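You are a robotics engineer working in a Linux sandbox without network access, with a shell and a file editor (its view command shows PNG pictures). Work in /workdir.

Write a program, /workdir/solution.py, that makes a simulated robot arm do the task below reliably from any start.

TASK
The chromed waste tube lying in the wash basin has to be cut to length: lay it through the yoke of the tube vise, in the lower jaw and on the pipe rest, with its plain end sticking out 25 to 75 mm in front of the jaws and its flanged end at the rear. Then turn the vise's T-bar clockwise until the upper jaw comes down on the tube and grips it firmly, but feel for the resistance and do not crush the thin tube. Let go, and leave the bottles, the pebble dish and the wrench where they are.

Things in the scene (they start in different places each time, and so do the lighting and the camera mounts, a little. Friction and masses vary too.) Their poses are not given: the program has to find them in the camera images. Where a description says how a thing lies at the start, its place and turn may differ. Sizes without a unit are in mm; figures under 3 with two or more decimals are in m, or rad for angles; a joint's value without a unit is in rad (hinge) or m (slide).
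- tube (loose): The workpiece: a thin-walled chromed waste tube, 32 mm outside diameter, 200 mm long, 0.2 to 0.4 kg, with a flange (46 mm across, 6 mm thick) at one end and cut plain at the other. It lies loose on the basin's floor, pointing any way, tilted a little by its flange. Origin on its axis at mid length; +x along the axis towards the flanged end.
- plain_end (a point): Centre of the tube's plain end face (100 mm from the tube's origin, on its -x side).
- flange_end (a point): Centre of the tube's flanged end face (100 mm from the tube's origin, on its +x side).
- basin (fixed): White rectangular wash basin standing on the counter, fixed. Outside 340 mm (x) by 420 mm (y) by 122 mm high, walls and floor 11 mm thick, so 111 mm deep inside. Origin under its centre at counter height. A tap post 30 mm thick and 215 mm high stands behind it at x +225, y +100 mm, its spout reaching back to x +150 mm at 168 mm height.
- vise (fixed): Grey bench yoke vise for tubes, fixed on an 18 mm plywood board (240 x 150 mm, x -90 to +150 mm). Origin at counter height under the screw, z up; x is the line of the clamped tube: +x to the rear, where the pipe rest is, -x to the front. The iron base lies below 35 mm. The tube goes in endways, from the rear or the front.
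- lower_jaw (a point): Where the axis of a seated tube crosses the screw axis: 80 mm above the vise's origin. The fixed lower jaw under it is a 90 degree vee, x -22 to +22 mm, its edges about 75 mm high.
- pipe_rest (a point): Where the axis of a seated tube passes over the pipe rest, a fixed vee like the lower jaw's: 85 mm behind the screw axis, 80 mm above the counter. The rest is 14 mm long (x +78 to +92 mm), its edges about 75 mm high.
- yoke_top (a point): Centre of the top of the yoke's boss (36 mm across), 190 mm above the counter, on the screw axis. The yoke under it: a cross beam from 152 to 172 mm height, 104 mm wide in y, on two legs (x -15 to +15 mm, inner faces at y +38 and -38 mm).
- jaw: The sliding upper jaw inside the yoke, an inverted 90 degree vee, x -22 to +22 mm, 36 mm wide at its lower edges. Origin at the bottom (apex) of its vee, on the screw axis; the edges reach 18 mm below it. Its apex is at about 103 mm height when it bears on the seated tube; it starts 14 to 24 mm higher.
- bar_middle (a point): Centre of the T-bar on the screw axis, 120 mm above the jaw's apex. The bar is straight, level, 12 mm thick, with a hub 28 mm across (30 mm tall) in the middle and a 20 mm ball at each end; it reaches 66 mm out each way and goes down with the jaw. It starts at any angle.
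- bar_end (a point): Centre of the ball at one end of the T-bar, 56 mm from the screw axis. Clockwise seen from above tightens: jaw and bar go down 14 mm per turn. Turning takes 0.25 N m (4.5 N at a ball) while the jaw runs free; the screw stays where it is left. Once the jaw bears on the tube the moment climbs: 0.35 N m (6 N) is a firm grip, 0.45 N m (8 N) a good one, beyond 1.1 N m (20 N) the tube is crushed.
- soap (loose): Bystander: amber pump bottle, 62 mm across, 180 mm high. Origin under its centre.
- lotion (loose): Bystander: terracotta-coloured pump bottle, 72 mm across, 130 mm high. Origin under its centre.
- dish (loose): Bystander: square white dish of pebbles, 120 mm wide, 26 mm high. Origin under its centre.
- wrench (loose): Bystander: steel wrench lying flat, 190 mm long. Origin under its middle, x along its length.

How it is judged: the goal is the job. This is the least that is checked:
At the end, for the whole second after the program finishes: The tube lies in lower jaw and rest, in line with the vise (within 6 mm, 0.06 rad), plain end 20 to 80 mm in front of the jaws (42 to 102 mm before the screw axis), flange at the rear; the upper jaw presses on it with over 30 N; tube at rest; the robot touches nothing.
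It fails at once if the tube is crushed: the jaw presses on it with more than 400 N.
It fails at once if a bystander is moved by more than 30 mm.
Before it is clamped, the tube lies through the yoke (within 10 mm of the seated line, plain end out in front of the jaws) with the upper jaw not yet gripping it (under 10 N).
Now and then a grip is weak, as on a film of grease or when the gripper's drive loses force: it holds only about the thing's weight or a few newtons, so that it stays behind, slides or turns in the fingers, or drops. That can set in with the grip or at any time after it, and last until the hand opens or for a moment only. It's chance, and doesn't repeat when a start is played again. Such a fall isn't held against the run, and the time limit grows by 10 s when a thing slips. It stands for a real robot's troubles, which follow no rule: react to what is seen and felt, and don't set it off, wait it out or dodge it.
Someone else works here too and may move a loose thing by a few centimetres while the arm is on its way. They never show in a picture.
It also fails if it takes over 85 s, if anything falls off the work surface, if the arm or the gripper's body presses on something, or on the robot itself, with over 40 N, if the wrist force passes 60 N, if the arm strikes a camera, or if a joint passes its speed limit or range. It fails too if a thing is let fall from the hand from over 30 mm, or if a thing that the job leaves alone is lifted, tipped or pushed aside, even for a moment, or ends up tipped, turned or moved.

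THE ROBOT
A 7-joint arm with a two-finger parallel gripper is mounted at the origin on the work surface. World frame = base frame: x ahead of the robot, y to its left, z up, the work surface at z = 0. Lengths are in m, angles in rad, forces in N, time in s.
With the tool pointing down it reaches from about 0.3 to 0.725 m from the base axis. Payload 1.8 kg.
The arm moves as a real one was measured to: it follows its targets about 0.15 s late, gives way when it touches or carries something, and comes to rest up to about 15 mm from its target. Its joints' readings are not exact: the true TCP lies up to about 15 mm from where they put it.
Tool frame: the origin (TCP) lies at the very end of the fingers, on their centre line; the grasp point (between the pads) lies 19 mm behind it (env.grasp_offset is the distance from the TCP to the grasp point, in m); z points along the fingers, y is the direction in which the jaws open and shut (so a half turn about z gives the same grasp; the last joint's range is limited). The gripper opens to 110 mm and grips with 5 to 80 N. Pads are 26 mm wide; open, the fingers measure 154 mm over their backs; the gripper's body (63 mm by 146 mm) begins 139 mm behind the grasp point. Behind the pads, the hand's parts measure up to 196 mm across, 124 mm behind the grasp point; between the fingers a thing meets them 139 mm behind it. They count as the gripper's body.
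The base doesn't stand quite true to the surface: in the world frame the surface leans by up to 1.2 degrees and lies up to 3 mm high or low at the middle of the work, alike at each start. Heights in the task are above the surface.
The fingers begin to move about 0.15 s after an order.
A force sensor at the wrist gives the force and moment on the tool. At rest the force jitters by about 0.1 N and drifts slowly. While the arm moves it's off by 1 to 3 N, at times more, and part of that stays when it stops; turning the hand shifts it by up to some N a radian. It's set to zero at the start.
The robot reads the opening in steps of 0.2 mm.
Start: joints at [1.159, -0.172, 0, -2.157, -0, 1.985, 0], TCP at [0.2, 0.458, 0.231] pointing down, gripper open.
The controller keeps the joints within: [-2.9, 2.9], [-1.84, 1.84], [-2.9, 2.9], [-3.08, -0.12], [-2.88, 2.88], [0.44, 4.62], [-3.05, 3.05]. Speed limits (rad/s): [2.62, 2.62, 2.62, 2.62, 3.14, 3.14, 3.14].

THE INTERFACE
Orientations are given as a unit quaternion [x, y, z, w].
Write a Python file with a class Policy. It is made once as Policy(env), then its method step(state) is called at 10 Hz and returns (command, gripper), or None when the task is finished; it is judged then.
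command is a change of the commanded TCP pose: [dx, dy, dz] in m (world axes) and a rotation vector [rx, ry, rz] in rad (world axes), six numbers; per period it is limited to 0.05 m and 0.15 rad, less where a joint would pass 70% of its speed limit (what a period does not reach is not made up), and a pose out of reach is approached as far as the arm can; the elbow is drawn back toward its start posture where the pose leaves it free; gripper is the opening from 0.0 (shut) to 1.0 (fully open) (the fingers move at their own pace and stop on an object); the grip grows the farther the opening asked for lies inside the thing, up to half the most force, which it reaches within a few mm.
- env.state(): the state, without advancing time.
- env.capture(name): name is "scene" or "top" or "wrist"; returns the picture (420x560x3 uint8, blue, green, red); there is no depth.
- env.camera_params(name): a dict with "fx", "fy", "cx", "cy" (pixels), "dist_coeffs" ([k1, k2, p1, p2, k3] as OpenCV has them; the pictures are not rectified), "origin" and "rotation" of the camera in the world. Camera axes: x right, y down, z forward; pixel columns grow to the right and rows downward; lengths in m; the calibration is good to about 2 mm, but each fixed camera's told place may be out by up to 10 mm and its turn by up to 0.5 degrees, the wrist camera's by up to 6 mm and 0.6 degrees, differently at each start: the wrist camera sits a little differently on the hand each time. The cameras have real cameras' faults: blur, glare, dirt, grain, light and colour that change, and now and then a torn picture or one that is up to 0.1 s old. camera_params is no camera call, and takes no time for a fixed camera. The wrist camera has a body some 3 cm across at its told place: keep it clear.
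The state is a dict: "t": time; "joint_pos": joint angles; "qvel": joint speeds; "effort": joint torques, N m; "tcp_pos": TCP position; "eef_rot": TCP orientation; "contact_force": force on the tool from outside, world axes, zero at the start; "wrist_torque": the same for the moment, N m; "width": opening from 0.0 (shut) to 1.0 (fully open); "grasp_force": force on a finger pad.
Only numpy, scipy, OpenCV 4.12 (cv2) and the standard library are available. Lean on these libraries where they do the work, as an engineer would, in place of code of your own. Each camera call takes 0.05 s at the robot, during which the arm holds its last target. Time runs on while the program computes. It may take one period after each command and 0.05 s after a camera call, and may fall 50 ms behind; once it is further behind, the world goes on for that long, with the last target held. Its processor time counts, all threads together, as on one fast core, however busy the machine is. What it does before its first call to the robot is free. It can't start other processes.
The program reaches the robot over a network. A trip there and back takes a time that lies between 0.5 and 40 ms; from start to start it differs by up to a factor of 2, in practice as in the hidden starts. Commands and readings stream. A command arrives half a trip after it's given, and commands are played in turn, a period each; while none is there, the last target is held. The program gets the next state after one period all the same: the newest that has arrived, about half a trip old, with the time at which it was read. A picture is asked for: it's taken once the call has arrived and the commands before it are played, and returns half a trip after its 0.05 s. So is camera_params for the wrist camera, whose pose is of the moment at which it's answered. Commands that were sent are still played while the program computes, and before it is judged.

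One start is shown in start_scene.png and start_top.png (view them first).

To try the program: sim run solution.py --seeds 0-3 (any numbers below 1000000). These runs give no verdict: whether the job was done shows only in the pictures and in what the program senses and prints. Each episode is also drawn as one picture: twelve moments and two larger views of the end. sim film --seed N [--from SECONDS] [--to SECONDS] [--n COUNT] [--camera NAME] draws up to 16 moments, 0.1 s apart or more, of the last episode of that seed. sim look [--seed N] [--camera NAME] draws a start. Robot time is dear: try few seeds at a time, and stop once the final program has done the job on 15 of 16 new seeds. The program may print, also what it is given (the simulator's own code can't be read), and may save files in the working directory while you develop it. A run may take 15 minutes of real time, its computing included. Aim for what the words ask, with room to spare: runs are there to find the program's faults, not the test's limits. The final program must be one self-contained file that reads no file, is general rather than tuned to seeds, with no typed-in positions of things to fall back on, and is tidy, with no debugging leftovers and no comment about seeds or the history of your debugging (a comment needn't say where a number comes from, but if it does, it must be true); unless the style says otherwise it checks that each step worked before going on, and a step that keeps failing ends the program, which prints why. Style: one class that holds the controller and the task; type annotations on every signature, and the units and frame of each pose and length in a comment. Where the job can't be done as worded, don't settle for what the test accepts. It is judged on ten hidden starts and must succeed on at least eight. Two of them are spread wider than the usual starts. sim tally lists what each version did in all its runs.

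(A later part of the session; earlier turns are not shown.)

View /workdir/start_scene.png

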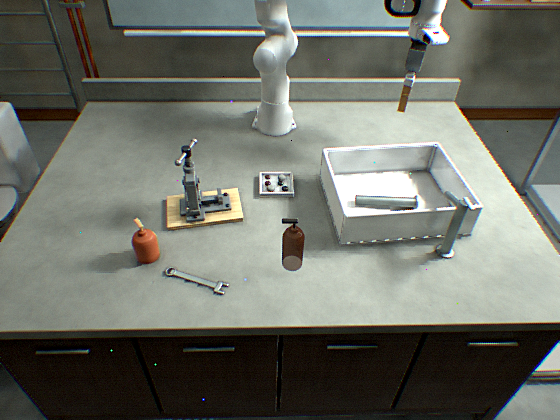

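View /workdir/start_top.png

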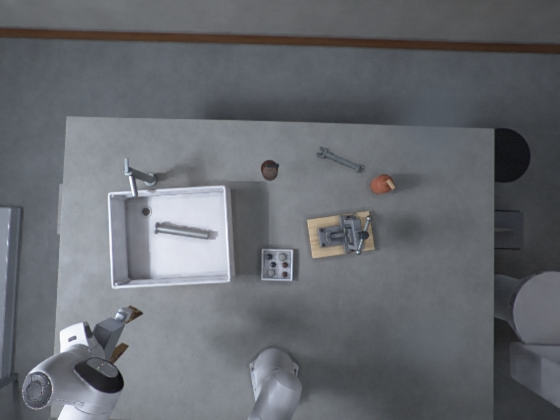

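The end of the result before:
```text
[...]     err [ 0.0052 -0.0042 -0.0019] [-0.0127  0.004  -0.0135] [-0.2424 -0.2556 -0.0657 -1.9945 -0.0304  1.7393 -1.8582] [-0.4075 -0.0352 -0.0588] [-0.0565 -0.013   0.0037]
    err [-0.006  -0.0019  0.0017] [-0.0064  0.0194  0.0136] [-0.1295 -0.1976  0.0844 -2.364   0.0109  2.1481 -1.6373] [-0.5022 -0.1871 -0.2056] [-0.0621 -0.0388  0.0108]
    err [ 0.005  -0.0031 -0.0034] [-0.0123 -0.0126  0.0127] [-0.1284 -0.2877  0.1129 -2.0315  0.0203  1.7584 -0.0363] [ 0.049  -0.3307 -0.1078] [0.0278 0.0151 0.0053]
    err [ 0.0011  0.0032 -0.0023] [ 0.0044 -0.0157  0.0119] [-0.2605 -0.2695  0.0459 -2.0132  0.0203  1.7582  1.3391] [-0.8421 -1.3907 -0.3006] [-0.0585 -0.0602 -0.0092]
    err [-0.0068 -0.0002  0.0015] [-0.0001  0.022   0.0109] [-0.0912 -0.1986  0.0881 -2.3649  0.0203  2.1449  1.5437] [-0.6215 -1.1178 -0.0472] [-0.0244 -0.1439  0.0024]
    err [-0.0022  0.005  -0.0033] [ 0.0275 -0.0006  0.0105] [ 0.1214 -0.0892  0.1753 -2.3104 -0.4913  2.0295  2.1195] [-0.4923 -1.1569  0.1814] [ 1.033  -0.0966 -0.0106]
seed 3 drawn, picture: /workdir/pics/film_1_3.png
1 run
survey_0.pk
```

```bash
cd /workdir; python3 -c "
import cv2,numpy as np,pickle
log,pics=pickle.load(open('dev/d/survey_0.pk','rb'))
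I=[p[1] for p in pics if p[0]=='wrist'];I+=[I[0]*0]*(12-len(I))
cv2.imwrite('m.png',np.vstack([np.hstack(I[k*3:k*3+3]) for k in range(4)]))"
```

View /workdir/m.png

View /workdir/pics/film_1_3.png

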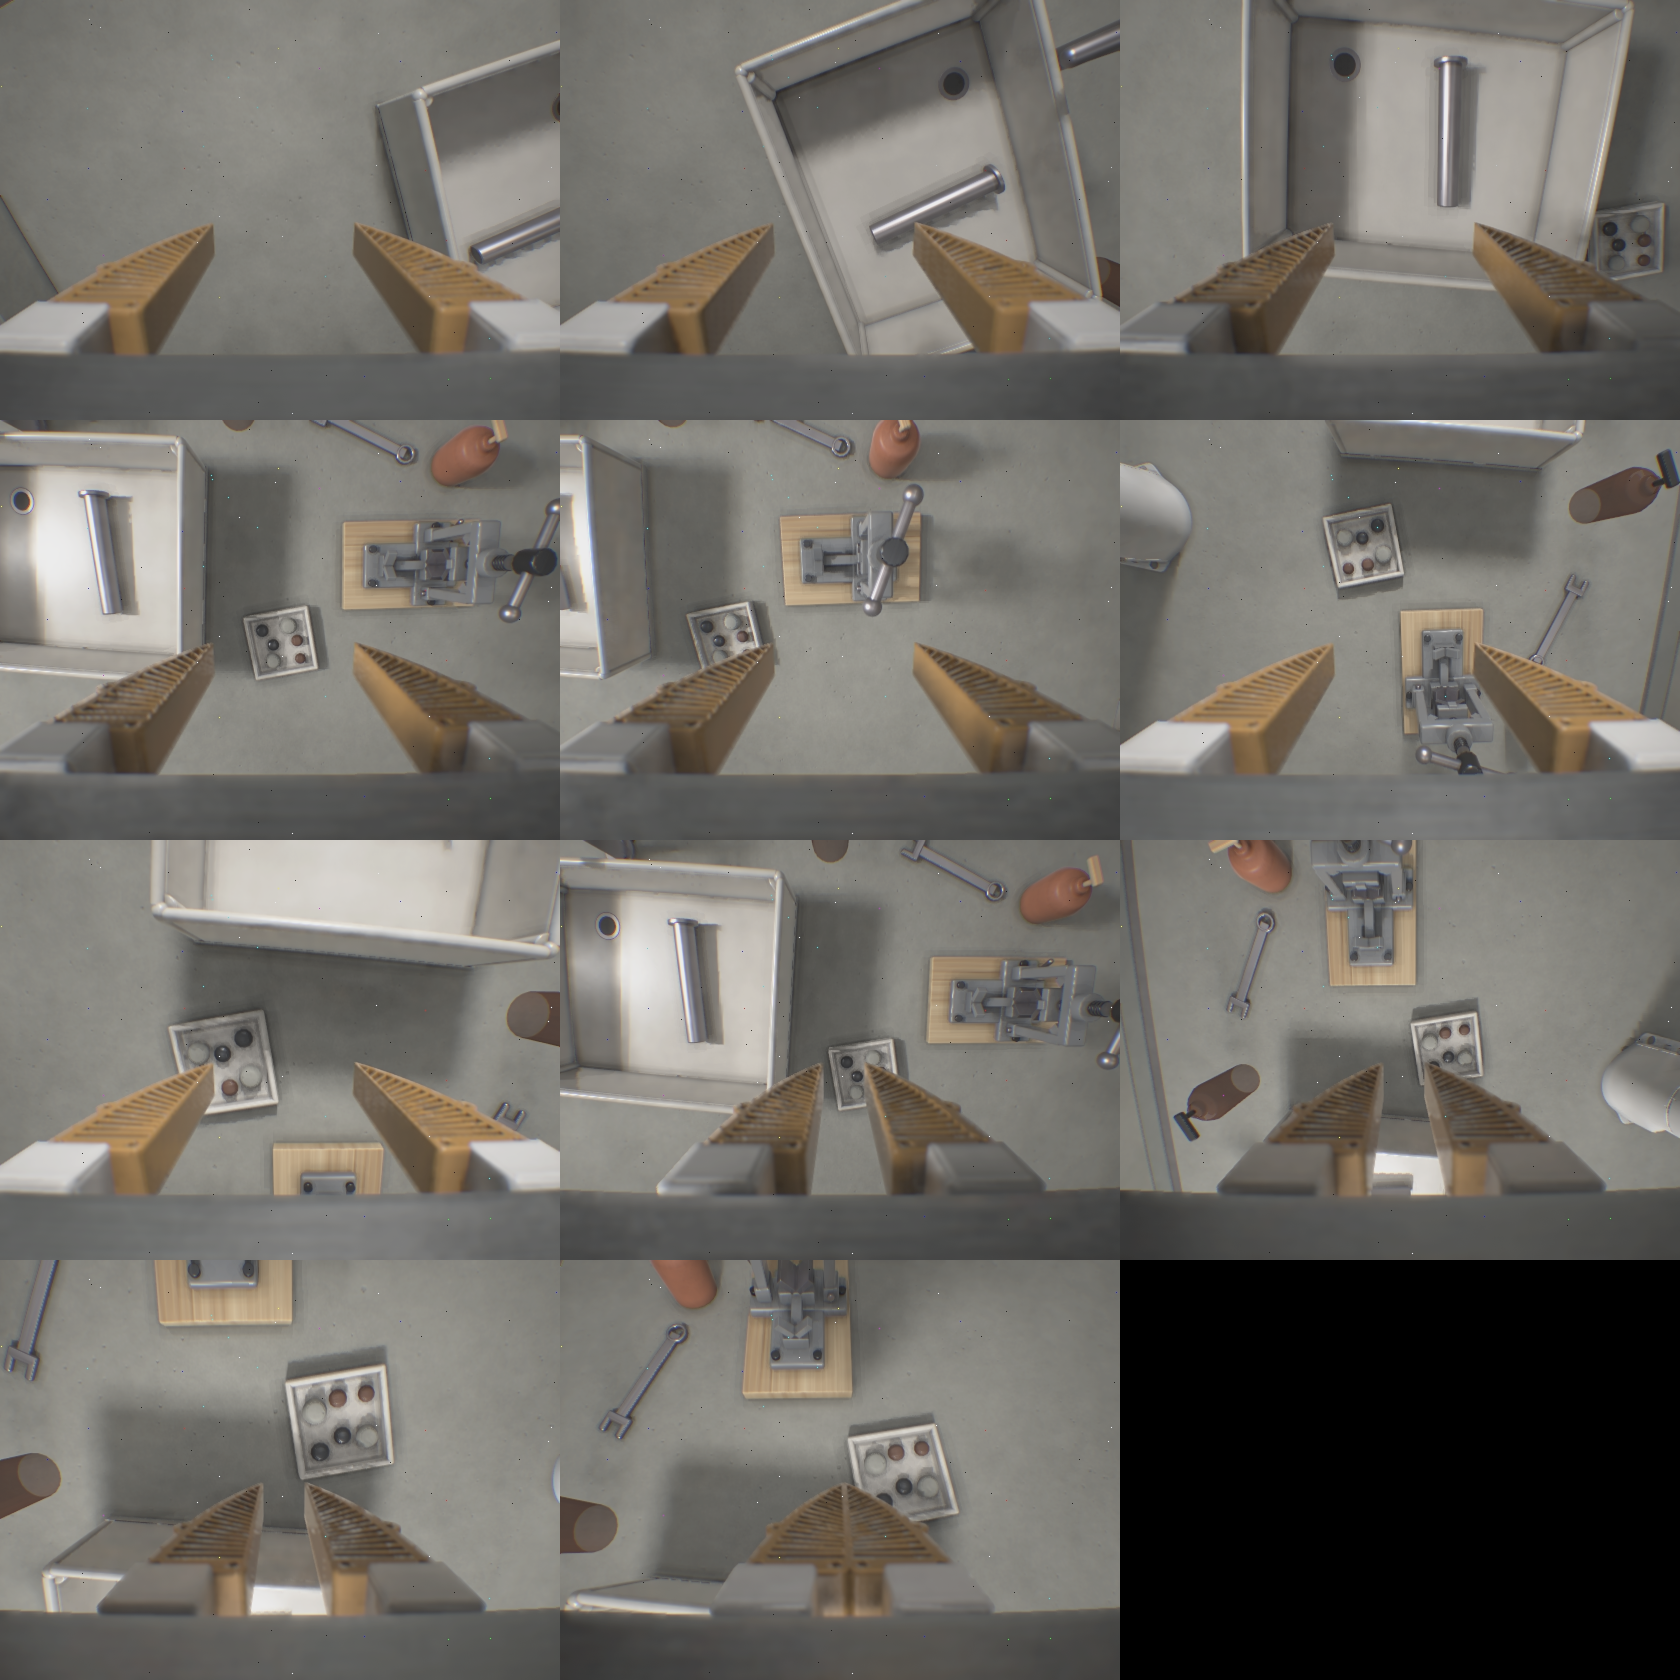

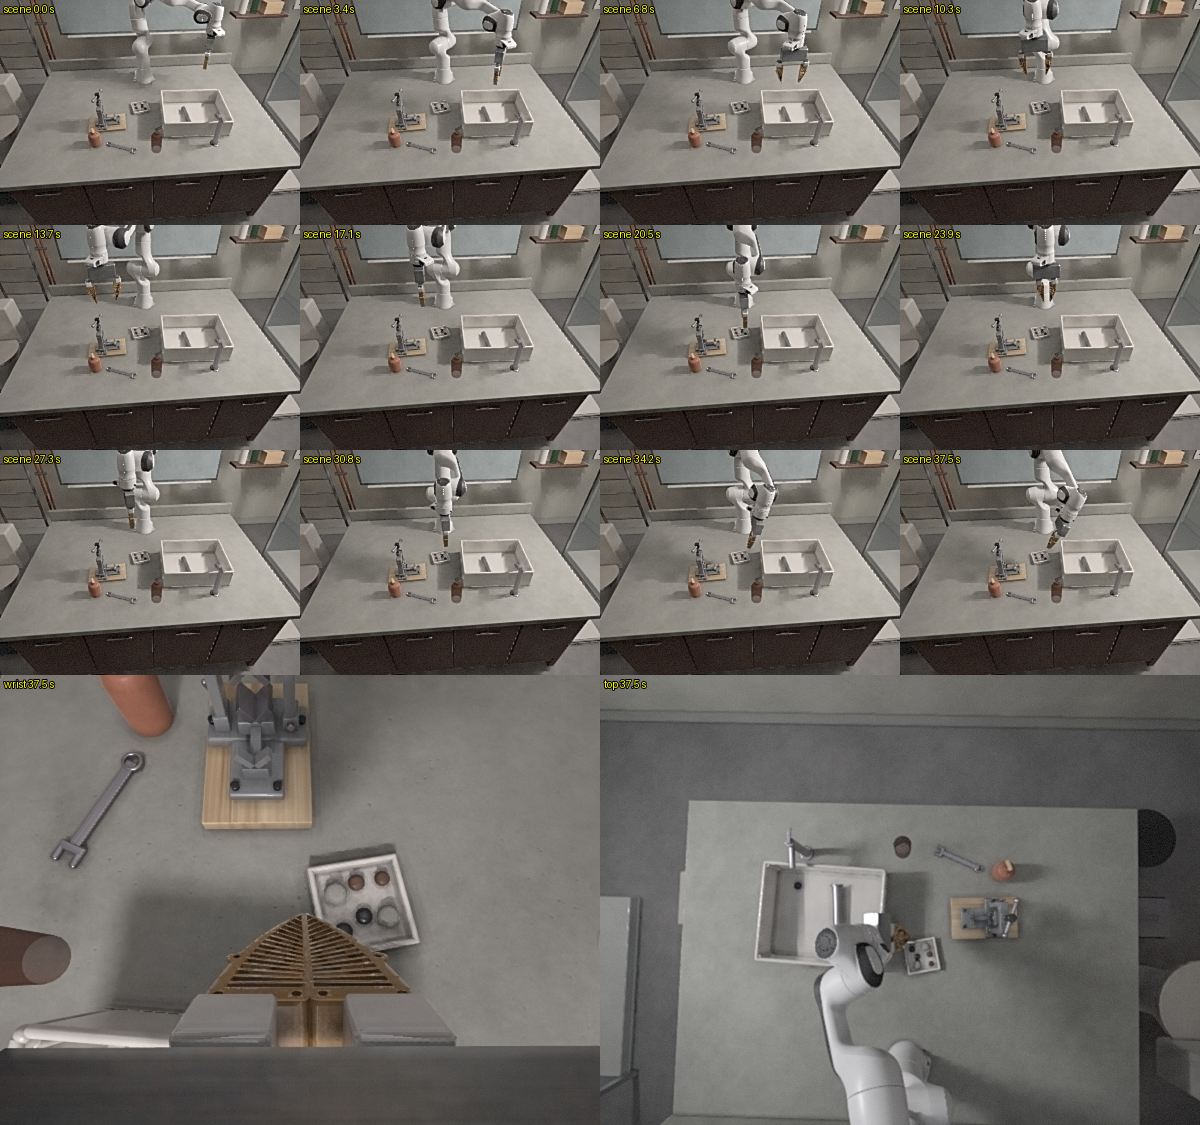

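```bash
cd /workdir; python3 -c "
import cv2,numpy as np,pickle
from scipy.spatial.transform import Rotation as R
np.set_printoptions(precision=4,suppress=True,linewidth=160)
log,pics=pickle.load(open('dev/d/survey_0.pk','rb'))
W=[p for p in pics if p[0]=='wrist']
for n,im,cp,st in W:
  r=R.from_quat(st['eef_rot']); print(r.inv().apply(cp['origin']-st['tcp_pos']),(r.inv()*R.from_quat(cp['rotation'])).as_rotvec(),st['width'],st['t'])
c=lambda i,x,y:cv2.resize(W[i][1][y:y+160,x:x+200],None,fx=4,fy=4,interpolation=cv2.INTER_CUBIC)
S=[p for p in pics if p[0]=='scene']
cv2.imwrite('m.png',np.vstack([np.hstack([c(3,340,60),c(4,200,50)]),np.hstack([c(10,130,0),c(8,150,0)]),np.hstack([c(0,180,180),c(10,180,200)])]))
for st,p,q in log[20:70]: print(round(st['t'],2),st['tcp_pos']-p,(R.from_quat(st['eef_rot'])*R.from_quat(q).inv()).as_rotvec(),st['contact_force'],st['wrist_torque'])
"
```

View /workdir/m.png

```text
[ 0.072  -0.0033 -0.222 ] [-0.1707 -0.171   1.5637] 1.0005067873303166 0.1583
[ 0.072  -0.0033 -0.222 ] [-0.1706 -0.171   1.5637] 1.0005067873303166 3.0167
[ 0.072  -0.0033 -0.222 ] [-0.1706 -0.171   1.5637] 1.0005067873303166 5.875
[ 0.072  -0.0033 -0.222 ] [-0.1706 -0.171   1.5637] 1.0005067873303166 9.725
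[ 0.072  -0.0033 -0.222 ] [-0.1706 -0.171   1.5637] 1.0005067873303166 12.6833
[ 0.072  -0.0033 -0.222 ] [-0.1706 -0.171   1.5637] 1.0005067873303166 16.65
[ 0.072  -0.0033 -0.222 ] [-0.1706 -0.171   1.5637] 1.0005067873303166 20.5
[ 0.072  -0.0033 -0.222 ] [-0.1707 -0.1709  1.5637] 0.29970135746606336 24.4667
[ 0.072  -0.0033 -0.222 ] [-0.1706 -0.171   1.5637] 0.29970135746606336 28.3167
[ 0.072  -0.0033 -0.222 ] [-0.1706 -0.171   1.5637] 0.29970135746606336 32.175
[ 0.072  -0.0033 -0.222 ] [-0.1706 -0.171   1.5637] 0.004506787330316742 36.1333
2.16 [-0.0027  0.0045 -0.0014] [ 0.0213 -0.0147 -0.0189] [-0.1726 -0.5189 -0.2606] [-0.1047 -0.0242 -0.0125]
2.26 [ 0.0002  0.0028 -0.0012] [ 0.0195 -0.0145 -0.0178] [ 0.7685 -0.0166 -0.5254] [-0.095  -0.0097 -0.0013]
2.36 [ 0.0009  0.0024 -0.0012] [ 0.0183 -0.0139 -0.0169] [ 0.0895 -0.108  -0.2557] [-0.0838  0.005   0.0035]
2.46 [ 0.0006  0.0026 -0.0012] [ 0.0175 -0.0137 -0.0159] [-0.4314 -0.2041  0.0434] [-0.0672  0.027   0.0055]
2.56 [ 0.0003  0.0029 -0.0011] [ 0.0169 -0.0138 -0.0151] [-0.2825  0.0127 -0.2691] [-0.0553  0.0334  0.0059]
2.66 [ 0.0003  0.0028 -0.001 ] [ 0.0164 -0.0142 -0.0151] [-0.0333 -0.062  -0.5045] [-0.0558  0.04   -0.0017]
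2.76 [ 0.0005  0.0025 -0.001 ] [ 0.016  -0.0145 -0.0152] [-0.152  -0.0598 -0.2718] [-0.0547  0.0252  0.0042]
2.86 [ 0.0006  0.0023 -0.0009] [ 0.0156 -0.0149 -0.0153] [ 0.0014 -0.3013 -0.3476] [-0.0658  0.017   0.0025]
2.96 [ 0.0007  0.0022 -0.0009] [ 0.0152 -0.0153 -0.0152] [-0.0652 -0.3518 -0.2352] [-0.0611  0.0475  0.0071]
3.12 [ 0.0006  0.002  -0.0009] [ 0.0145 -0.0159 -0.008 ] [-0.1262  0.0253 -0.3443] [-0.0613  0.0479  0.0064]
3.22 [ 0.0002  0.0018 -0.0009] [ 0.014  -0.0162  0.0129] [-0.1347 -0.4904 -0.0461] [-0.04    0.0491  0.0035]
3.32 [-0.0002  0.0013 -0.001 ] [ 0.0133 -0.0167  0.0461] [ 0.1525 -0.4765 -0.165 ] [-0.0488  0.0459  0.0031]
3.42 [-0.0003  0.0006 -0.0009] [ 0.0125 -0.0175  0.079 ] [-0.446   0.0279 -0.0974] [-0.0637  0.0386  0.0209]
3.52 [-0.0005  0.0002 -0.0009] [ 0.0118 -0.0184  0.1059] [-0.3473  0.1115  0.121 ] [-0.0579  0.0389  0.0035]
3.62 [-0.0009  0.0001 -0.0009] [ 0.011  -0.0193  0.1288] [ 0.0036 -0.1494 -0.3433] [-0.0492  0.0552 -0.0013]
3.72 [-0.0011  0.0001 -0.0009] [ 0.0102 -0.0203  0.1481] [ 0.2353 -0.5475  0.184 ] [-0.0404  0.0492  0.01  ]
3.82 [-0.0012 -0.0001 -0.0009] [ 0.0093 -0.0213  0.1637] [1.6644 0.3456 0.1967] [-0.033   0.0541  0.0131]
3.92 [-0.0012 -0.0003 -0.001 ] [ 0.0084 -0.0221  0.1754] [1.0393 0.6972 0.859 ] [-0.0322  0.0503 -0.0015]
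4.02 [-0.0011 -0.0006 -0.001 ] [ 0.0074 -0.0228  0.1832] [ 1.0482 -1.4459 -0.017 ] [-0.0288  0.0499 -0.0005]
4.12 [-0.001  -0.0008 -0.001 ] [ 0.0064 -0.0233  0.1867] [ 0.7668 -0.8409 -0.0473] [-0.0254  0.0452 -0.0051]
4.22 [-0.0009 -0.001  -0.001 ] [ 0.0055 -0.0237  0.1861] [ 2.0982 -0.3529 -0.156 ] [-0.0148  0.0464  0.0038]
4.32 [-0.0007 -0.0012 -0.0011] [ 0.0046 -0.0241  0.1812] [ 0.8052 -0.7437 -0.1905] [ 0.0093  0.0449 -0.0049]
4.42 [-0.0003 -0.0014 -0.0011] [ 0.0038 -0.0243  0.1723] [ 0.3539  0.1856 -0.171 ] [ 0.0046  0.0372 -0.0051]
4.52 [ 0.     -0.0016 -0.0011] [ 0.0031 -0.0244  0.1594] [-0.2951  0.2495 -0.8512] [ 0.0043  0.0305 -0.0059]
4.62 [ 0.0005 -0.0017 -0.0012] [ 0.0025 -0.0244  0.143 ] [-0.0097 -0.5161 -0.4458] [ 0.0185  0.0333 -0.0076]
4.72 [ 0.0009 -0.0018 -0.0012] [ 0.002  -0.0243  0.1234] [ 0.322   0.1607 -0.6348] [ 0.0156  0.0301 -0.0019]
4.82 [ 0.0014 -0.0019 -0.0012] [ 0.0016 -0.0242  0.1012] [-0.2135 -0.0569 -0.7302] [ 0.0119  0.0177 -0.0085]
4.92 [ 0.002  -0.002  -0.0012] [ 0.0013 -0.024   0.0769] [-0.1022 -0.2319 -1.0501] [ 0.019   0.0264 -0.0028]
5.02 [ 0.0025 -0.002  -0.0012] [ 0.0011 -0.0238  0.051 ] [ 0.4788 -0.7053 -0.7898] [ 0.0316  0.015  -0.0086]
5.12 [ 0.0029 -0.002  -0.0012] [ 0.001  -0.0236  0.0312] [ 0.6863 -1.124  -0.3019] [ 0.0178  0.0151 -0.0171]
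5.22 [ 0.003  -0.002  -0.0012] [ 0.0008 -0.0234  0.022 ] [ 0.0255 -0.9689 -0.4448] [ 0.0213  0.0122 -0.012 ]
5.32 [ 0.003  -0.0021 -0.0012] [ 0.0007 -0.0233  0.0183] [ 0.161  -0.8596 -0.2554] [ 0.0304  0.032  -0.0074]
5.42 [ 0.003  -0.0021 -0.0012] [ 0.0006 -0.0232  0.0167] [ 0.096  -0.6595 -0.3497] [ 0.0234  0.0207 -0.0045]
5.52 [ 0.003  -0.0021 -0.0012] [ 0.0005 -0.0233  0.0161] [ 0.112  -0.4187 -0.3871] [ 0.0334  0.0212 -0.0004]
5.62 [ 0.003  -0.0021 -0.0012] [ 0.0005 -0.0233  0.0158] [ 0.2213 -0.6638 -0.4988] [ 0.0262  0.0261 -0.0055]
5.72 [ 0.003  -0.0021 -0.0012] [ 0.0005 -0.0233  0.0157] [ 0.1376 -0.672  -0.2739] [ 0.0226  0.0206 -0.0083]
5.82 [ 0.003  -0.0022 -0.0012] [ 0.0004 -0.0233  0.0157] [ 0.346  -0.6668 -0.325 ] [ 0.0219  0.0188 -0.0094]
5.97 [ 0.003  -0.0011 -0.0014] [ 0.0004 -0.0233  0.0156] [ 0.3675 -0.5576 -0.376 ] [ 0.0305  0.0255 -0.0072]
6.08 [ 0.0031  0.0016 -0.0021] [ 0.0001 -0.023   0.015 ] [ 0.0993 -0.6439 -0.2088] [0.0518 0.0422 0.0005]
6.17 [ 0.0036  0.0052 -0.0033] [-0.0008 -0.0219  0.0123] [-0.2751 -0.9837 -0.0685] [ 0.0714  0.0398 -0.0087]
6.28 [ 0.0047  0.0092 -0.005 ] [-0.0024 -0.0197  0.0065] [-0.1941  0.2162 -0.4507] [0.07   0.0251 0.0071]
6.38 [ 0.0063  0.0133 -0.0071] [-0.0048 -0.0165 -0.0024] [-0.1579  0.2371 -1.4569] [ 0.0922 -0.0032 -0.0059]
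6.47 [ 0.0079  0.0174 -0.0079] [-0.0071 -0.0128 -0.0104] [ 0.1436 -0.7829 -0.3584] [ 0.0977 -0.012  -0.005 ]
6.58 [ 0.009   0.0211 -0.0073] [-0.0084 -0.0099 -0.0142] [-0.0788  0.1612  0.4222] [ 0.1161 -0.0403  0.0007]
6.67 [ 0.0094  0.0236 -0.0068] [-0.0085 -0.0072 -0.0165] [ 0.2536  1.1911 -0.3372] [ 0.0925 -0.0285 -0.0051]
6.78 [ 0.0092  0.0254 -0.0066] [-0.0076 -0.0045 -0.0183] [ 1.3814  0.8573 -0.1177] [ 0.0821 -0.0213 -0.0116]
6.88 [ 0.0088  0.0271 -0.0067] [-0.0055 -0.002  -0.0198] [-0.4719 -0.553  -0.9629] [ 0.0571 -0.0368 -0.0049]
6.97 [ 0.0083  0.029  -0.0069] [-0.0025  0.0003 -0.0212] [ 0.7024  0.3465 -0.4697] [ 0.0477 -0.0298 -0.0057]
7.08 [ 0.0078  0.0309 -0.007 ] [ 0.0015  0.0027 -0.0226] [ 0.7635 -1.2441  0.1813] [ 0.0292 -0.0396 -0.0072]
7.17 [ 0.0075  0.0324 -0.0071] [ 0.0051  0.0043 -0.0237] [-0.8472 -1.1038 -1.0753] [ 0.0275 -0.0359 -0.003 ]
```

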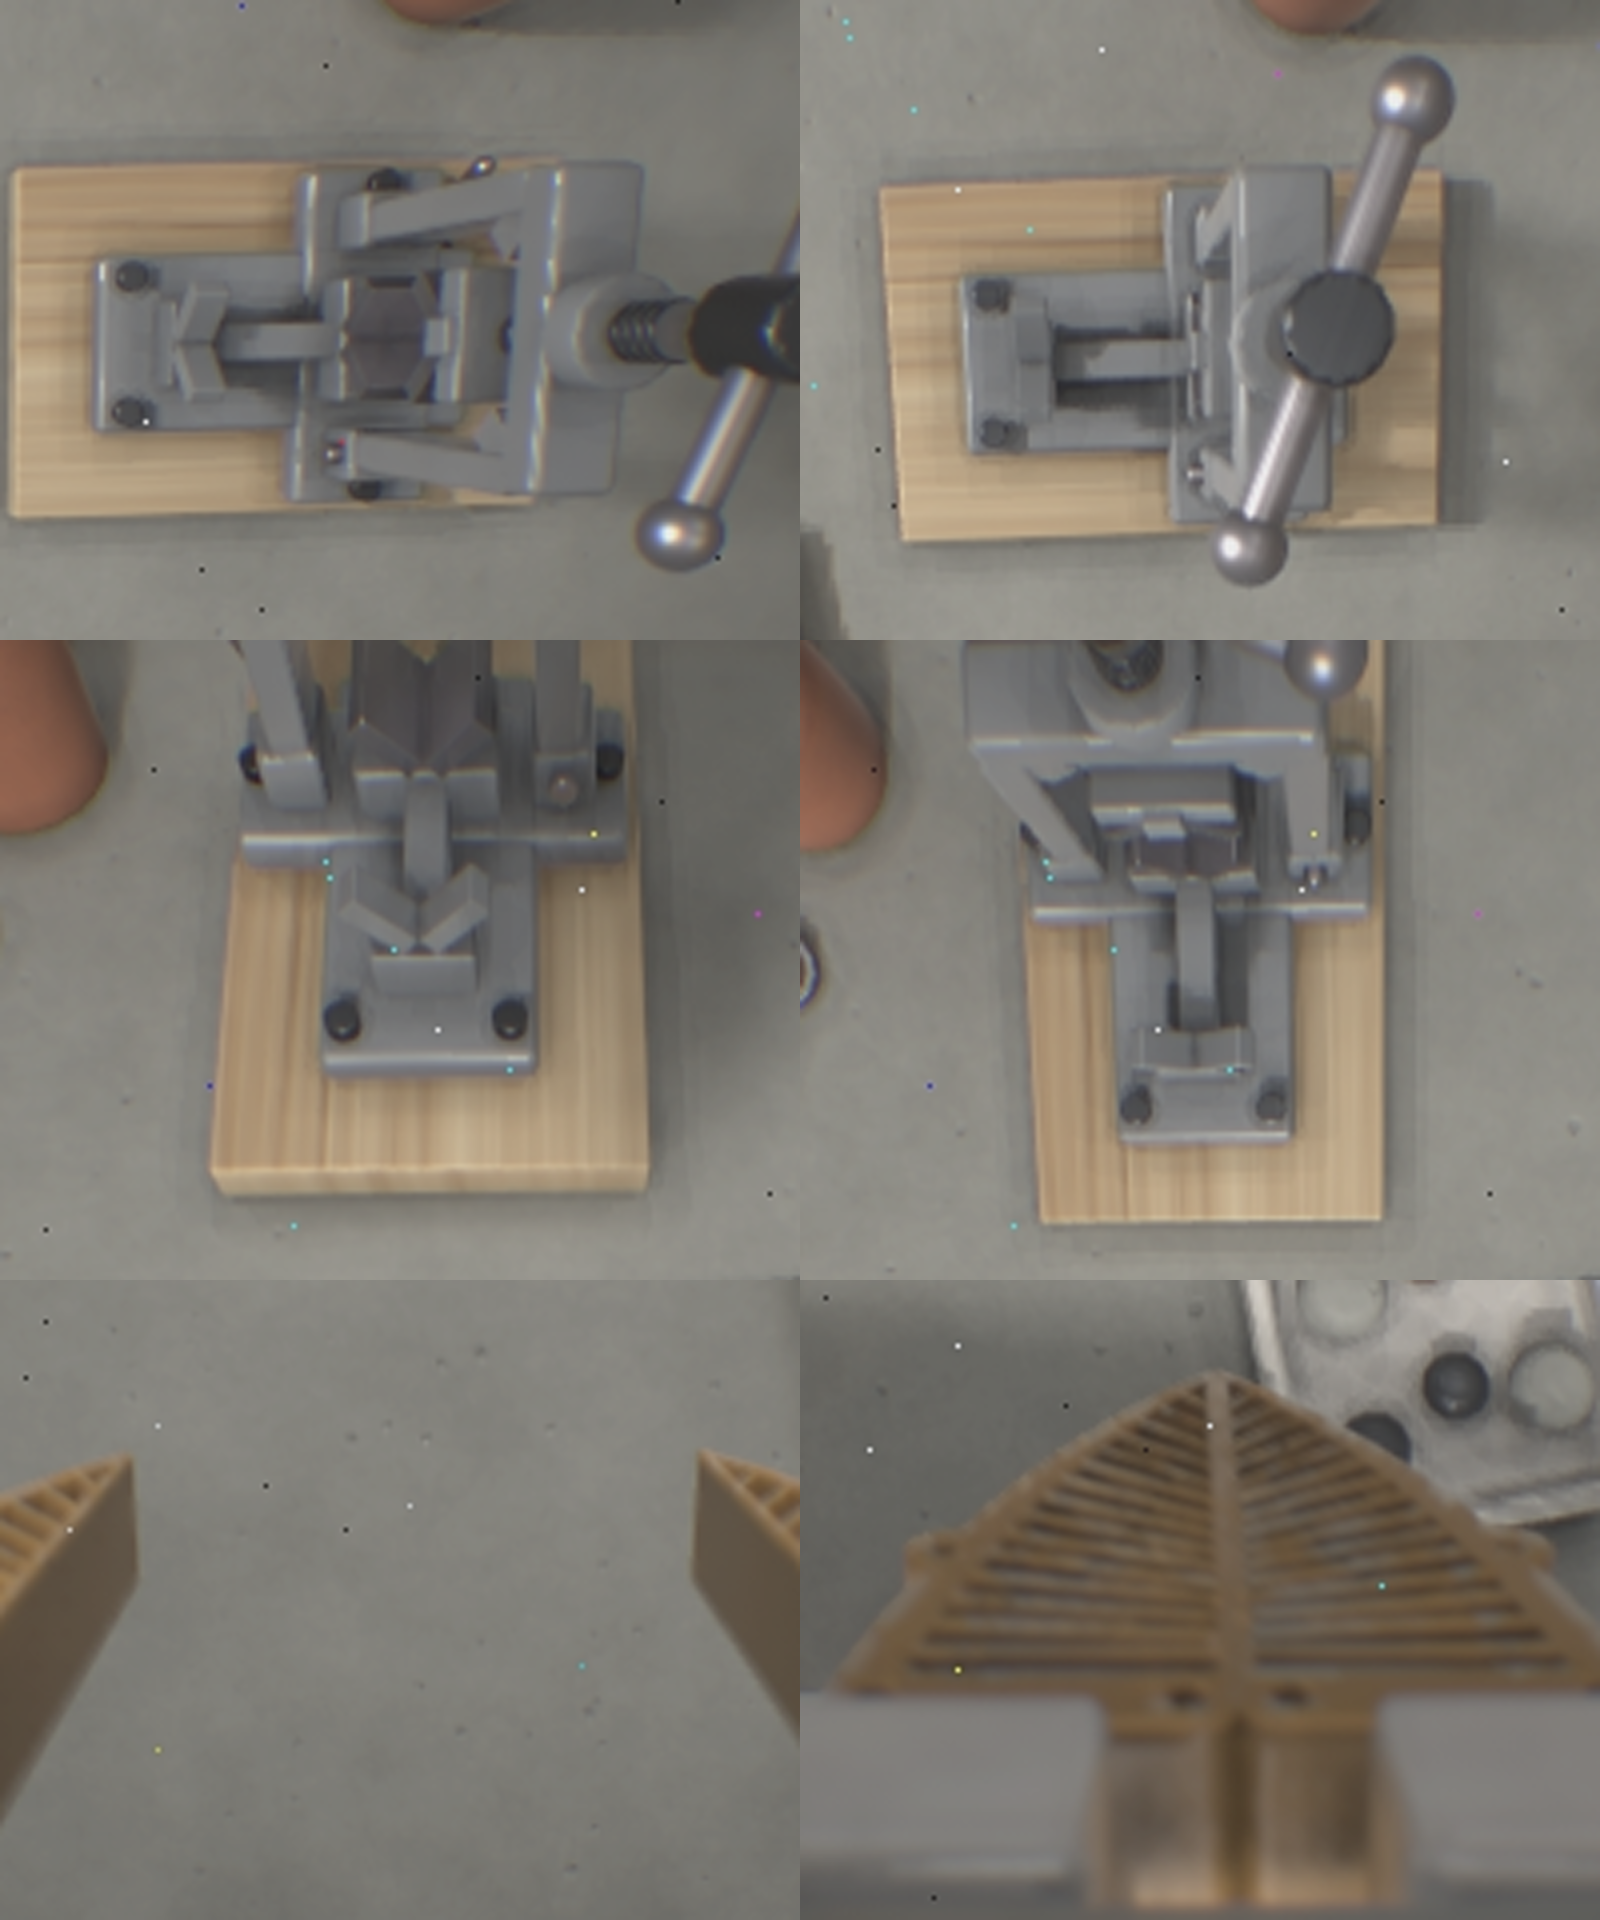

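```bash
cd /workdir; cat > dev/k.py <<'E'
import cv2,numpy as np,pickle
from scipy.spatial.transform import Rotation as R
np.set_printoptions(precision=4,suppress=True,linewidth=160)
log,pics=pickle.load(open('dev/d/survey_0.pk','rb'))
S=[p for p in pics if p[0]=='scene']
c=lambda i,x,y:cv2.resize(S[i][1][y:y+240,x:x+200],None,fx=4,fy=4,interpolation=cv2.INTER_CUBIC)
cv2.imwrite('m.png',np.hstack([c(3,160,20),c(4,160,20)]))
def fk(q):
    a=[0,0,0,.0825,-.0825,0,.088];d=[.333,0,.316,0,.384,0,0];al=np.array([0,-1,1,1,-1,1,1])*np.pi/2
    T=np.eye(4)
    for i in range(7):
        A=np.eye(4);A[:3,:3]=R.from_euler('x',al[i]).as_matrix();A[0,3]=a[i]
        B=np.eye(4);B[:3,:3]=R.from_euler('z',q[i]).as_matrix();B[2,3]=d[i];T=T@A@B
    return T
for st,p,q in log[::60]:
    T=fk(st['joint_pos']);print(T[:3,:3].T@(st['tcp_pos']-T[:3,3]),(R.from_matrix(T[:3,:3]).inv()*R.from_quat(st['eef_rot'])).as_rotvec())
E
python3 dev/k.py
```

View /workdir/m.png

```text
[-0.     -0.      0.3483] [ 0. -0. -0.]
[-0.     -0.      0.3483] [ 0. -0. -0.]
[ 0.     -0.      0.3483] [ 0.  0. -0.]
[0.     0.     0.3483] [-0.  0. -0.]
[-0.     -0.      0.3483] [ 0. -0. -0.]
[-0.      0.      0.3483] [ 0. -0. -0.]
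```

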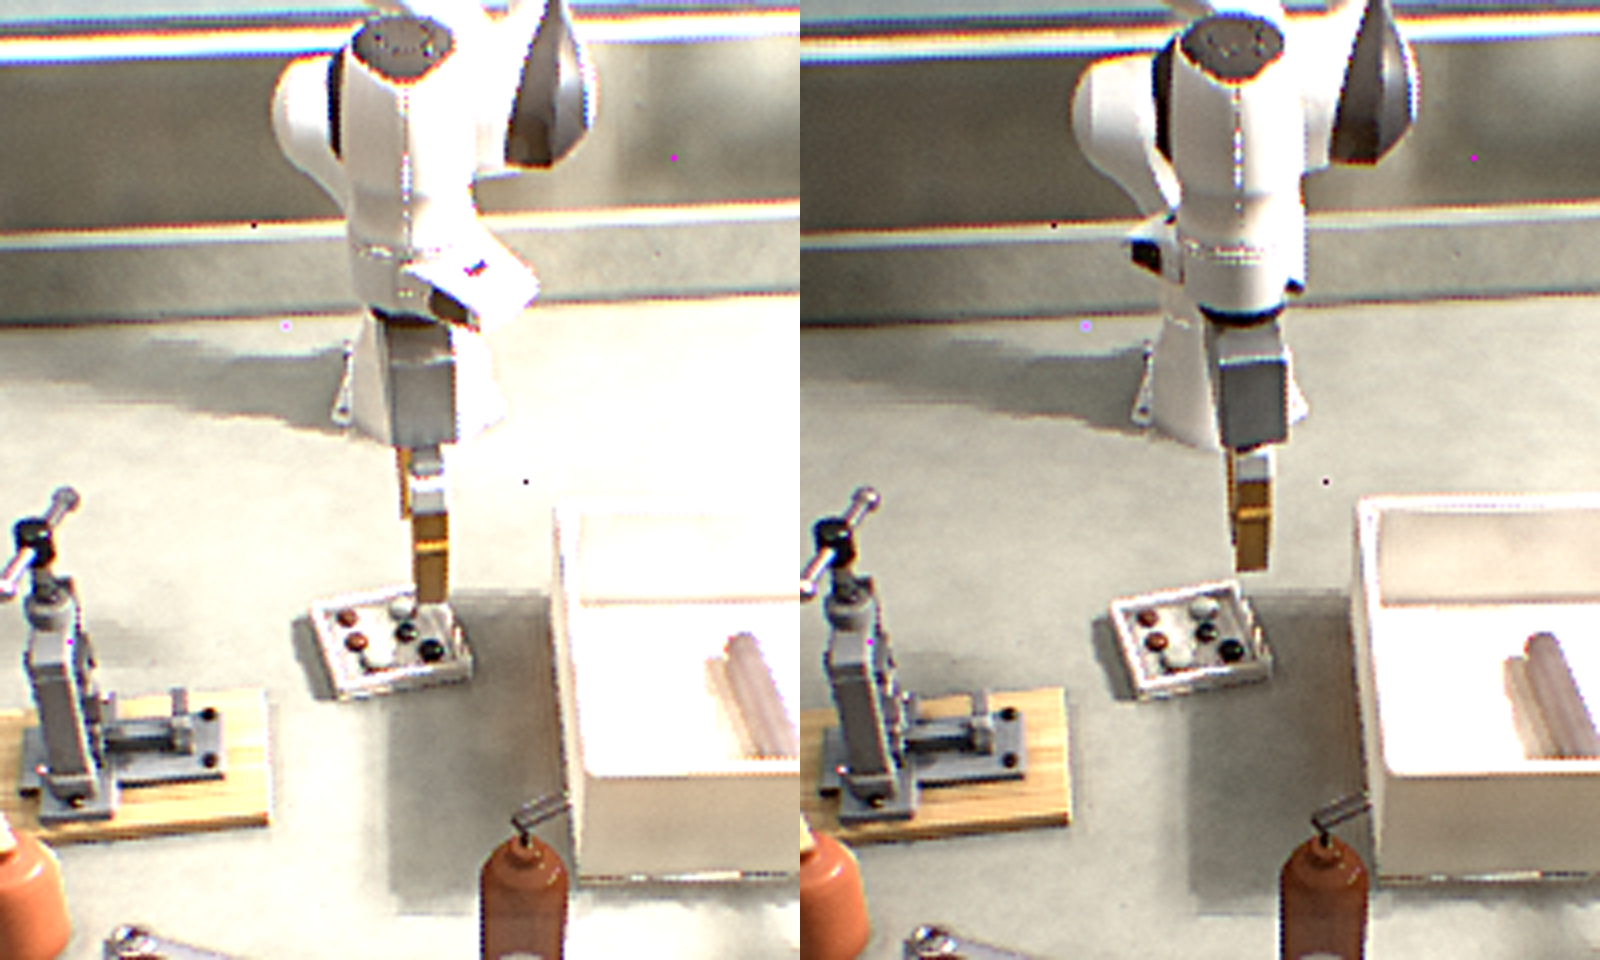

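```bash
cd /workdir; cat > dev/starts.py <<'E'
import pickle,os
class Policy:
    def __init__(s,env): s.env=env
    def step(s,st):
        P=[(n,s.env.capture(n),s.env.camera_params(n),s.env.state()) for n in('top','wrist','scene')]
        pickle.dump(P,open('/workdir/dev/d/start_%d.pk'%os.getpid() if 0 else '/workdir/dev/d/start_%06d.pk'%(int(abs(P[0][2]['origin'].sum())*1e6)%1000000),'wb')); return None
E
sim run dev/starts.py --seeds 10-25 | tail -3; ls dev/d
cat > dev/fr.py <<'E'
import cv2,numpy as np,pickle
from scipy.spatial.transform import Rotation as R
np.set_printoptions(precision=1,suppress=True,linewidth=200)
log,pics=pickle.load(open('dev/d/survey_0.pk','rb'))
def jac(q):
    a=[0,0,0,.0825,-.0825,0,.088];d=[.333,0,.316,0,.384,0,0];al=np.array([0,-1,1,1,-1,1,1])*np.pi/2
    T=np.eye(4);Z=[];O=[]
    for i in range(7):
        A=np.eye(4);A[:3,:3]=R.from_euler('x',al[i]).as_matrix();A[0,3]=a[i]
        B=np.eye(4);B[:3,:3]=R.from_euler('z',q[i]).as_matrix();B[2,3]=d[i];T=T@A@B;Z.append(T[:3,2]);O.append(T[:3,3])
    p=T[:3,3]+.3483*T[:3,2]
    return np.array([np.r_[np.cross(z,p-o),z] for z,o in zip(Z,O)]).T
for k in range(4,len(log),3):
    st=log[k][0]; p=.5*(log[k-1][1]+log[k-2][1]); q=R.from_quat([log[k-1][2],log[k-2][2]]).mean()
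    e=np.r_[p-st['tcp_pos'],(q*R.from_quat(st['eef_rot']).inv()).as_rotvec()]
    print('%5.1f'%st['t'],np.linalg.pinv(jac(st['joint_pos']))@e*1e3,np.round(st['qvel']*100,1))
E
python3 dev/fr.py | head -75
```

```text
seed 25: ran (1.46 s)
  peaks (forces smoothed over 0.04 s; joint_speed as a share of its limit): {'wrist_N': 0.03, 'joint_speed': 0.0}
16 run
start_827270.pk
start_849306.pk
start_856916.pk
start_864596.pk
start_868529.pk
start_877362.pk
start_880972.pk
start_888185.pk
start_892415.pk
start_894939.pk
start_895456.pk
start_896798.pk
start_898920.pk
start_902000.pk
start_902034.pk
start_919092.pk
survey_0.pk
  0.6 [ -1.3  -3.7  -3.   -1.9  -2.8  -1.7 -14.5] [-5.6  0.2 -9.3 -0.3 -0.1  0.3 -8.9]
  0.9 [  1.4 -11.7   1.2  -3.5 -10.1  -8.  -15.3] [-14.8   0.1 -16.2   0.1  -0.8   0.3 -29.2]
  1.2 [  2.5  -8.5   2.9   3.3 -12.  -18.6 -14.8] [-19.6  -0.1 -19.    4.6  -3.    0.3 -36.4]
  1.5 [  3.2  12.8   3.1  22.  -11.8 -31.3 -15.1] [-20.5   0.8 -16.    7.2  -1.4  -1.7 -36.4]
  1.8 [  2.7  25.2   1.7  34.3 -10.  -38.2 -16.2] [-18.7  13.7  -9.2  16.5  -0.2  -2.9 -28.5]
  2.1 [  1.2  20.   -0.3  31.4  -4.4 -38.  -18. ] [-13.2   9.6   0.   11.9  -0.   -4.  -14.4]
  2.4 [  0.6  15.6  -0.8  25.9  -2.  -33.1 -16.8] [-1.7  1.4  1.6  1.2 -0.2 -1.6 -1.1]
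  2.7 [ -0.4  15.4  -2.   25.1  -0.7 -31.4 -17.6] [-6.7 -0.3  6.2  0.2  0.2 -0.  -0.5]
  3.0 [ -0.1  15.7  -1.9  25.1   0.9 -31.1 -17.8] [-5.9 -0.1  5.7 -0.3 -0.1 -0.2  0.1]
  3.3 [ -0.3  16.3  -0.9  25.9   2.5 -31.2  -1.8] [-6.4  1.   4.7  0.6  0.1  0.3  3.1]
  3.6 [ -0.7  17.9   0.7  27.8   4.8 -32.3  28.1] [-6.9  3.3  5.4  3.8 -0.2 -0.1 51.2]
  3.9 [ -1.   18.5   0.7  29.3   7.7 -34.2  41.5] [-7.6  5.3  4.6  5.6  0.  -0.5 77.6]
  4.2 [ -1.   18.8   0.5  30.1  10.5 -34.7  47.7] [-6.6  5.7  3.9  6.4  0.1 -1.2 86.8]
  4.5 [ -0.8  18.4   0.   30.   12.9 -34.2  45.7] [-5.6  5.3  3.   5.9  0.1 -1.3 77. ]
  4.8 [ -0.7  17.4  -0.4  29.   14.6 -32.9  36. ] [-3.7  3.3  2.7  4.5  0.1 -1.3 50.1]
  5.1 [ -0.7  16.   -0.7  27.2  15.4 -31.1  20.4] [-2.8  1.2  2.6  1.1  0.1 -0.9 13.7]
  5.4 [ -0.7  15.6  -0.9  26.3  15.6 -30.    9.3] [-2.7  0.1  2.5 -0.1 -0.   0.   1.2]
  5.7 [ -0.6  15.6  -0.9  26.3  15.6 -29.9   8.4] [-2.2 -0.2  1.8 -0.1 -0.   0.2  0.1]
  6.1 [ -0.7  14.6  -0.9  25.4  15.6 -29.6   7.6] [-2.2 -0.6  0.7 -0.2  0.  -0.8  0.1]
  6.4 [ -0.7  -8.1  -1.1   4.4  13.9 -23.   -9.3] [-10.3  -1.8   0.1  -0.2  -0.2  -6.   -0.3]
  6.7 [ -0.  -29.2  -1.3 -27.2   9.3  -3.  -20.8] [-13.9 -20.1  -6.  -14.2   0.4  -7.5 -17.9]
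  7.0 [  1.9 -28.7   0.7 -28.4  -1.    1.4 -17.9] [-16.3 -26.2 -11.7 -19.2   0.1  -6.8 -26.3]
  7.3 [  2.2 -27.2   3.1 -25.9 -11.6   0.2 -15. ] [-19.9 -25.3 -14.  -14.9  -5.8  -9.1 -30.9]
  7.6 [  2.3 -23.8   3.9 -21.3 -12.3  -2.8 -14.9] [-22.2 -20.4 -14.6  -8.   -7.4 -10.1 -33.7]
  7.9 [  2.1 -19.7   4.  -16.  -12.6  -7.  -15.2] [-22.9 -11.8 -12.8  -0.4  -6.3  -9.7 -34.1]
  8.2 [  1.6 -12.3   3.3  -3.  -12.6 -16.7 -16. ] [-22.6  -6.7  -8.9  -0.   -3.9  -4.5 -30.4]
  8.5 [  0.9  -4.8   1.9   7.4 -12.8 -24.2 -16.9] [-19.2  -0.1  -3.1   6.1  -0.6  -4.8 -23.8]
  8.8 [  0.4   0.8   0.5  12.  -12.  -26.  -16.5] [-11.6   0.2   0.2   2.9   0.1  -2.  -12.9]
  9.1 [  0.9   4.3   0.   14.6  -7.8 -26.7 -14. ] [-9.3  0.3  9.7 -0.4  0.  -0.3 -2. ]
  9.4 [  1.2   6.9  -4.2  14.3   1.2 -24.7 -16.7] [-10.5  -0.    8.6  -0.1  -0.5  -0.1  -2.3]
  9.7 [  2.6   9.   -6.1  14.1   9.5 -23.3 -17.6] [-8.9  0.2  8.2  0.2 -0.1  0.1 -2. ]
 10.1 [  3.1   9.3  -7.7  15.   14.3 -22.6 -19.2] [-10.6   0.8   1.6   0.   -0.2  -0.   -8.2]
 10.4 [  4.1  15.6  -8.4  22.9  16.  -21.7 -22.2] [-22.1   2.6  -0.4   2.2  -0.2   0.2 -21.8]
 10.7 [  4.6  19.9  -7.6  26.4  14.5 -20.4 -24. ] [-20.6  10.3 -11.7  10.3  -0.2  -0.2 -31.3]
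 11.0 [  4.7  22.1  -6.5  28.7  14.4 -19.4 -24.3] [-21.2  16.1 -11.7  15.8   0.4  -0.2 -33.6]
 11.3 [  4.1  23.6  -7.7  31.   21.9 -19.6 -26.3] [-19.9  18.7  -6.6  18.4   1.4  -0.1 -28.3]
 11.6 [  1.9  22.   -8.   30.8  23.5 -21.8 -26.9] [-16.5  14.4  -0.   14.3   4.4  -0.2 -18.6]
 11.9 [  1.1  16.9  -5.8  26.4  19.4 -23.7 -23.1] [-7.6  4.7  3.7  4.5  3.1 -0.2 -4.8]
 12.2 [ -0.5  15.9  -7.1  24.4  18.2 -23.6 -23.5] [-9.7 -0.3  9.2 -0.   1.4 -0.1 -0.7]
 12.5 [ -0.2  16.3  -6.5  24.4  18.2 -23.5 -22.7] [-8.9  0.2  8.5  0.2  1.2 -0.1 -1.2]
 13.0 [ -0.2  15.7  -6.4  24.1  18.1 -23.4 -22.6] [-4.7  0.   4.9 -0.1  0.8 -0.  -4.8]
 13.3 [ -0.   10.7  -6.6  18.1  17.2 -22.8 -29.2] [ -4.1   0.1   7.3  -0.    1.   -0.1 -23.1]
 13.6 [  0.4  -2.   -6.7   3.8  15.6 -18.3 -37.9] [ -1.4  -0.3   7.   -0.3   0.9  -2.  -43.3]
 13.9 [  1.  -19.4  -6.2 -14.3  13.7  -9.9 -44.8] [ -0.4  -2.5   7.8  -3.2   1.   -1.4 -58.9]
 14.2 [  2.5 -22.8  -5.9 -19.1  12.6  -5.8 -49.6] [ -0.1  -8.3   8.8  -8.    1.2  -0.2 -69.1]
 14.5 [  4.1 -21.6  -5.8 -18.2  12.   -4.8 -51.8] [  4.9  -7.2   5.4  -7.8   0.8  -0.1 -70.9]
 14.8 [  4.4 -21.7  -6.4 -17.8  11.6  -4.3 -51.6] [  6.8  -6.5   2.9  -6.9  -0.1  -0.2 -67.8]
 15.1 [  4.7 -21.   -6.2 -16.9  11.3  -4.2 -47.6] [  5.9  -4.9   2.5  -5.1   0.5  -0.2 -57.5]
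 15.4 [  4.5 -20.4  -5.7 -15.9  11.4  -4.3 -40.9] [  3.6  -3.3   2.2  -3.2   0.4  -0.1 -41.7]
 15.7 [  4.1 -19.6  -4.7 -14.9  11.6  -4.5 -31.9] [  0.6  -1.8   2.2  -2.1   0.4   0.1 -21.9]
 16.0 [  3.1 -19.   -3.9 -14.1  11.8  -4.6 -21.7] [ 0.2 -0.1  0.2  0.1 -0.2 -0.1 -3.1]
 16.3 [  2.2 -18.9  -4.  -14.   11.5  -4.6 -18.2] [ 0.  -0.2  0.4  0.2  0.2 -0.1 -0.4]
 16.6 [  1.6 -18.9  -4.6 -14.   11.2  -4.6 -18. ] [ 0.2  0.2  0.5 -0.1  0.1 -0.2 -0. ]
 16.9 [  1.1 -19.5  -4.7 -15.5  10.5  -1.6 -16.5] [ 0.1  0.2  1.8 -3.1  0.8  0.3 -0.3]
 17.2 [ -0.2 -23.2  -3.7 -23.    9.2  19.1  -5.9] [ 0.3 -0.   5.6 -8.4  1.7  0.1 -0. ]
 17.6 [ -1.5 -28.3  -1.5 -31.1   8.2  37.5  10.7] [ -0.2  -0.2   8.4 -16.5   2.5  14.7   5.3]
 17.9 [ -1.1 -30.9  -0.8 -32.4   8.9  38.7  13. ] [ -0.2   0.   11.  -20.6   2.7  20.4  10.5]
 18.1 [ -0.4 -27.4  -0.5 -28.9   9.9  37.7  12.6] [  6.   -0.1   8.3 -22.1   2.   23.2  12.9]
 18.4 [ -0.3 -15.6  -0.7 -19.3  10.3  34.8  12. ] [  7.4   0.3   6.8 -21.6   1.8  24.   13.2]
 18.8 [-0.  -1.4 -0.3 -8.6 10.7 31.3 11.8] [  7.5   5.2   5.4 -15.5   0.8  22.   12.1]
 19.1 [ 0.5 -0.6  0.  -6.9 11.2 28.9 11.5] [ 6.9  7.3  3.6 -9.2  0.1 16.8 10. ]
 19.4 [ 1.   0.4  0.5 -6.9 11.3 28.7 11.3] [ 5.5  4.9  0.8 -5.4  0.2 10.7  7. ]
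 19.6 [ 1.2  1.4  0.9 -6.8 10.6 28.3 11.1] [ 2.7  1.9  0.1 -1.4  0.1  3.9  2.8]
 19.9 [ 0.9  1.7  0.4 -7.  10.3 27.8  9.6] [ 0.4  0.  -0.2 -0.   0.2 -0.2  0.5]
 20.2 [ 0.3  1.8 -0.4 -7.   9.9 27.7  8.4] [ 1.4 -0.1 -1.8  0.   0.2  0.3  0.4]
 20.7 [ 0.2  1.9  0.  -7.   8.1 27.8  9. ] [ 0.9  0.3 -0.3  0.   0.  -0.3  0.8]
 21.0 [-0.2 -1.8  0.3 -2.9  7.8 19.7 13. ] [ 1.1 -0.2 -0.6  0.8  0.   0.  18.9]
 21.3 [ -0.8 -13.4   1.   -2.2   8.7  -9.1  22.8] [ 0.7 -2.2  0.1  6.9 -0.   0.3 42.2]
 21.6 [ -0.9 -13.    2.8   2.4  10.1 -28.4  33.1] [  0.5  -9.   -0.   10.3  -0.1 -17.8  62. ]
 21.9 [ -1.5  -8.    3.6   5.3  12.1 -29.1  40.7] [  0.4  -7.5   2.5  14.3   0.3 -21.3  76.8]
 22.2 [ -3.7  -5.9   2.5   7.   12.  -30.   44. ] [  0.   -5.9   2.   17.9   1.  -22.9  83.2]
 22.5 [ -4.9  -3.7   1.8   8.5  11.6 -30.1  44.9] [ -2.5  -3.7   4.   18.4   0.8 -22.   80.7]
 22.8 [ -4.5  -2.5   1.6   9.6  12.2 -29.8  42.7] [ -2.4  -1.7   3.   17.7   0.6 -19.3  71.3]
 23.1 [ -3.9  -2.6   0.7   9.6  12.8 -28.6  37. ] [ -0.2  -0.    1.1  14.    0.  -14.9  55.5]
 23.4 [ -2.7  -2.    0.1   9.9  12.8 -27.1  29.1] [-0.  -0.2  0.3  8.3 -0.1 -8.5 33.1]
Exception ignored on flushing sys.stdout:
BrokenPipeError: [Errno 32] Broken pipe
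```

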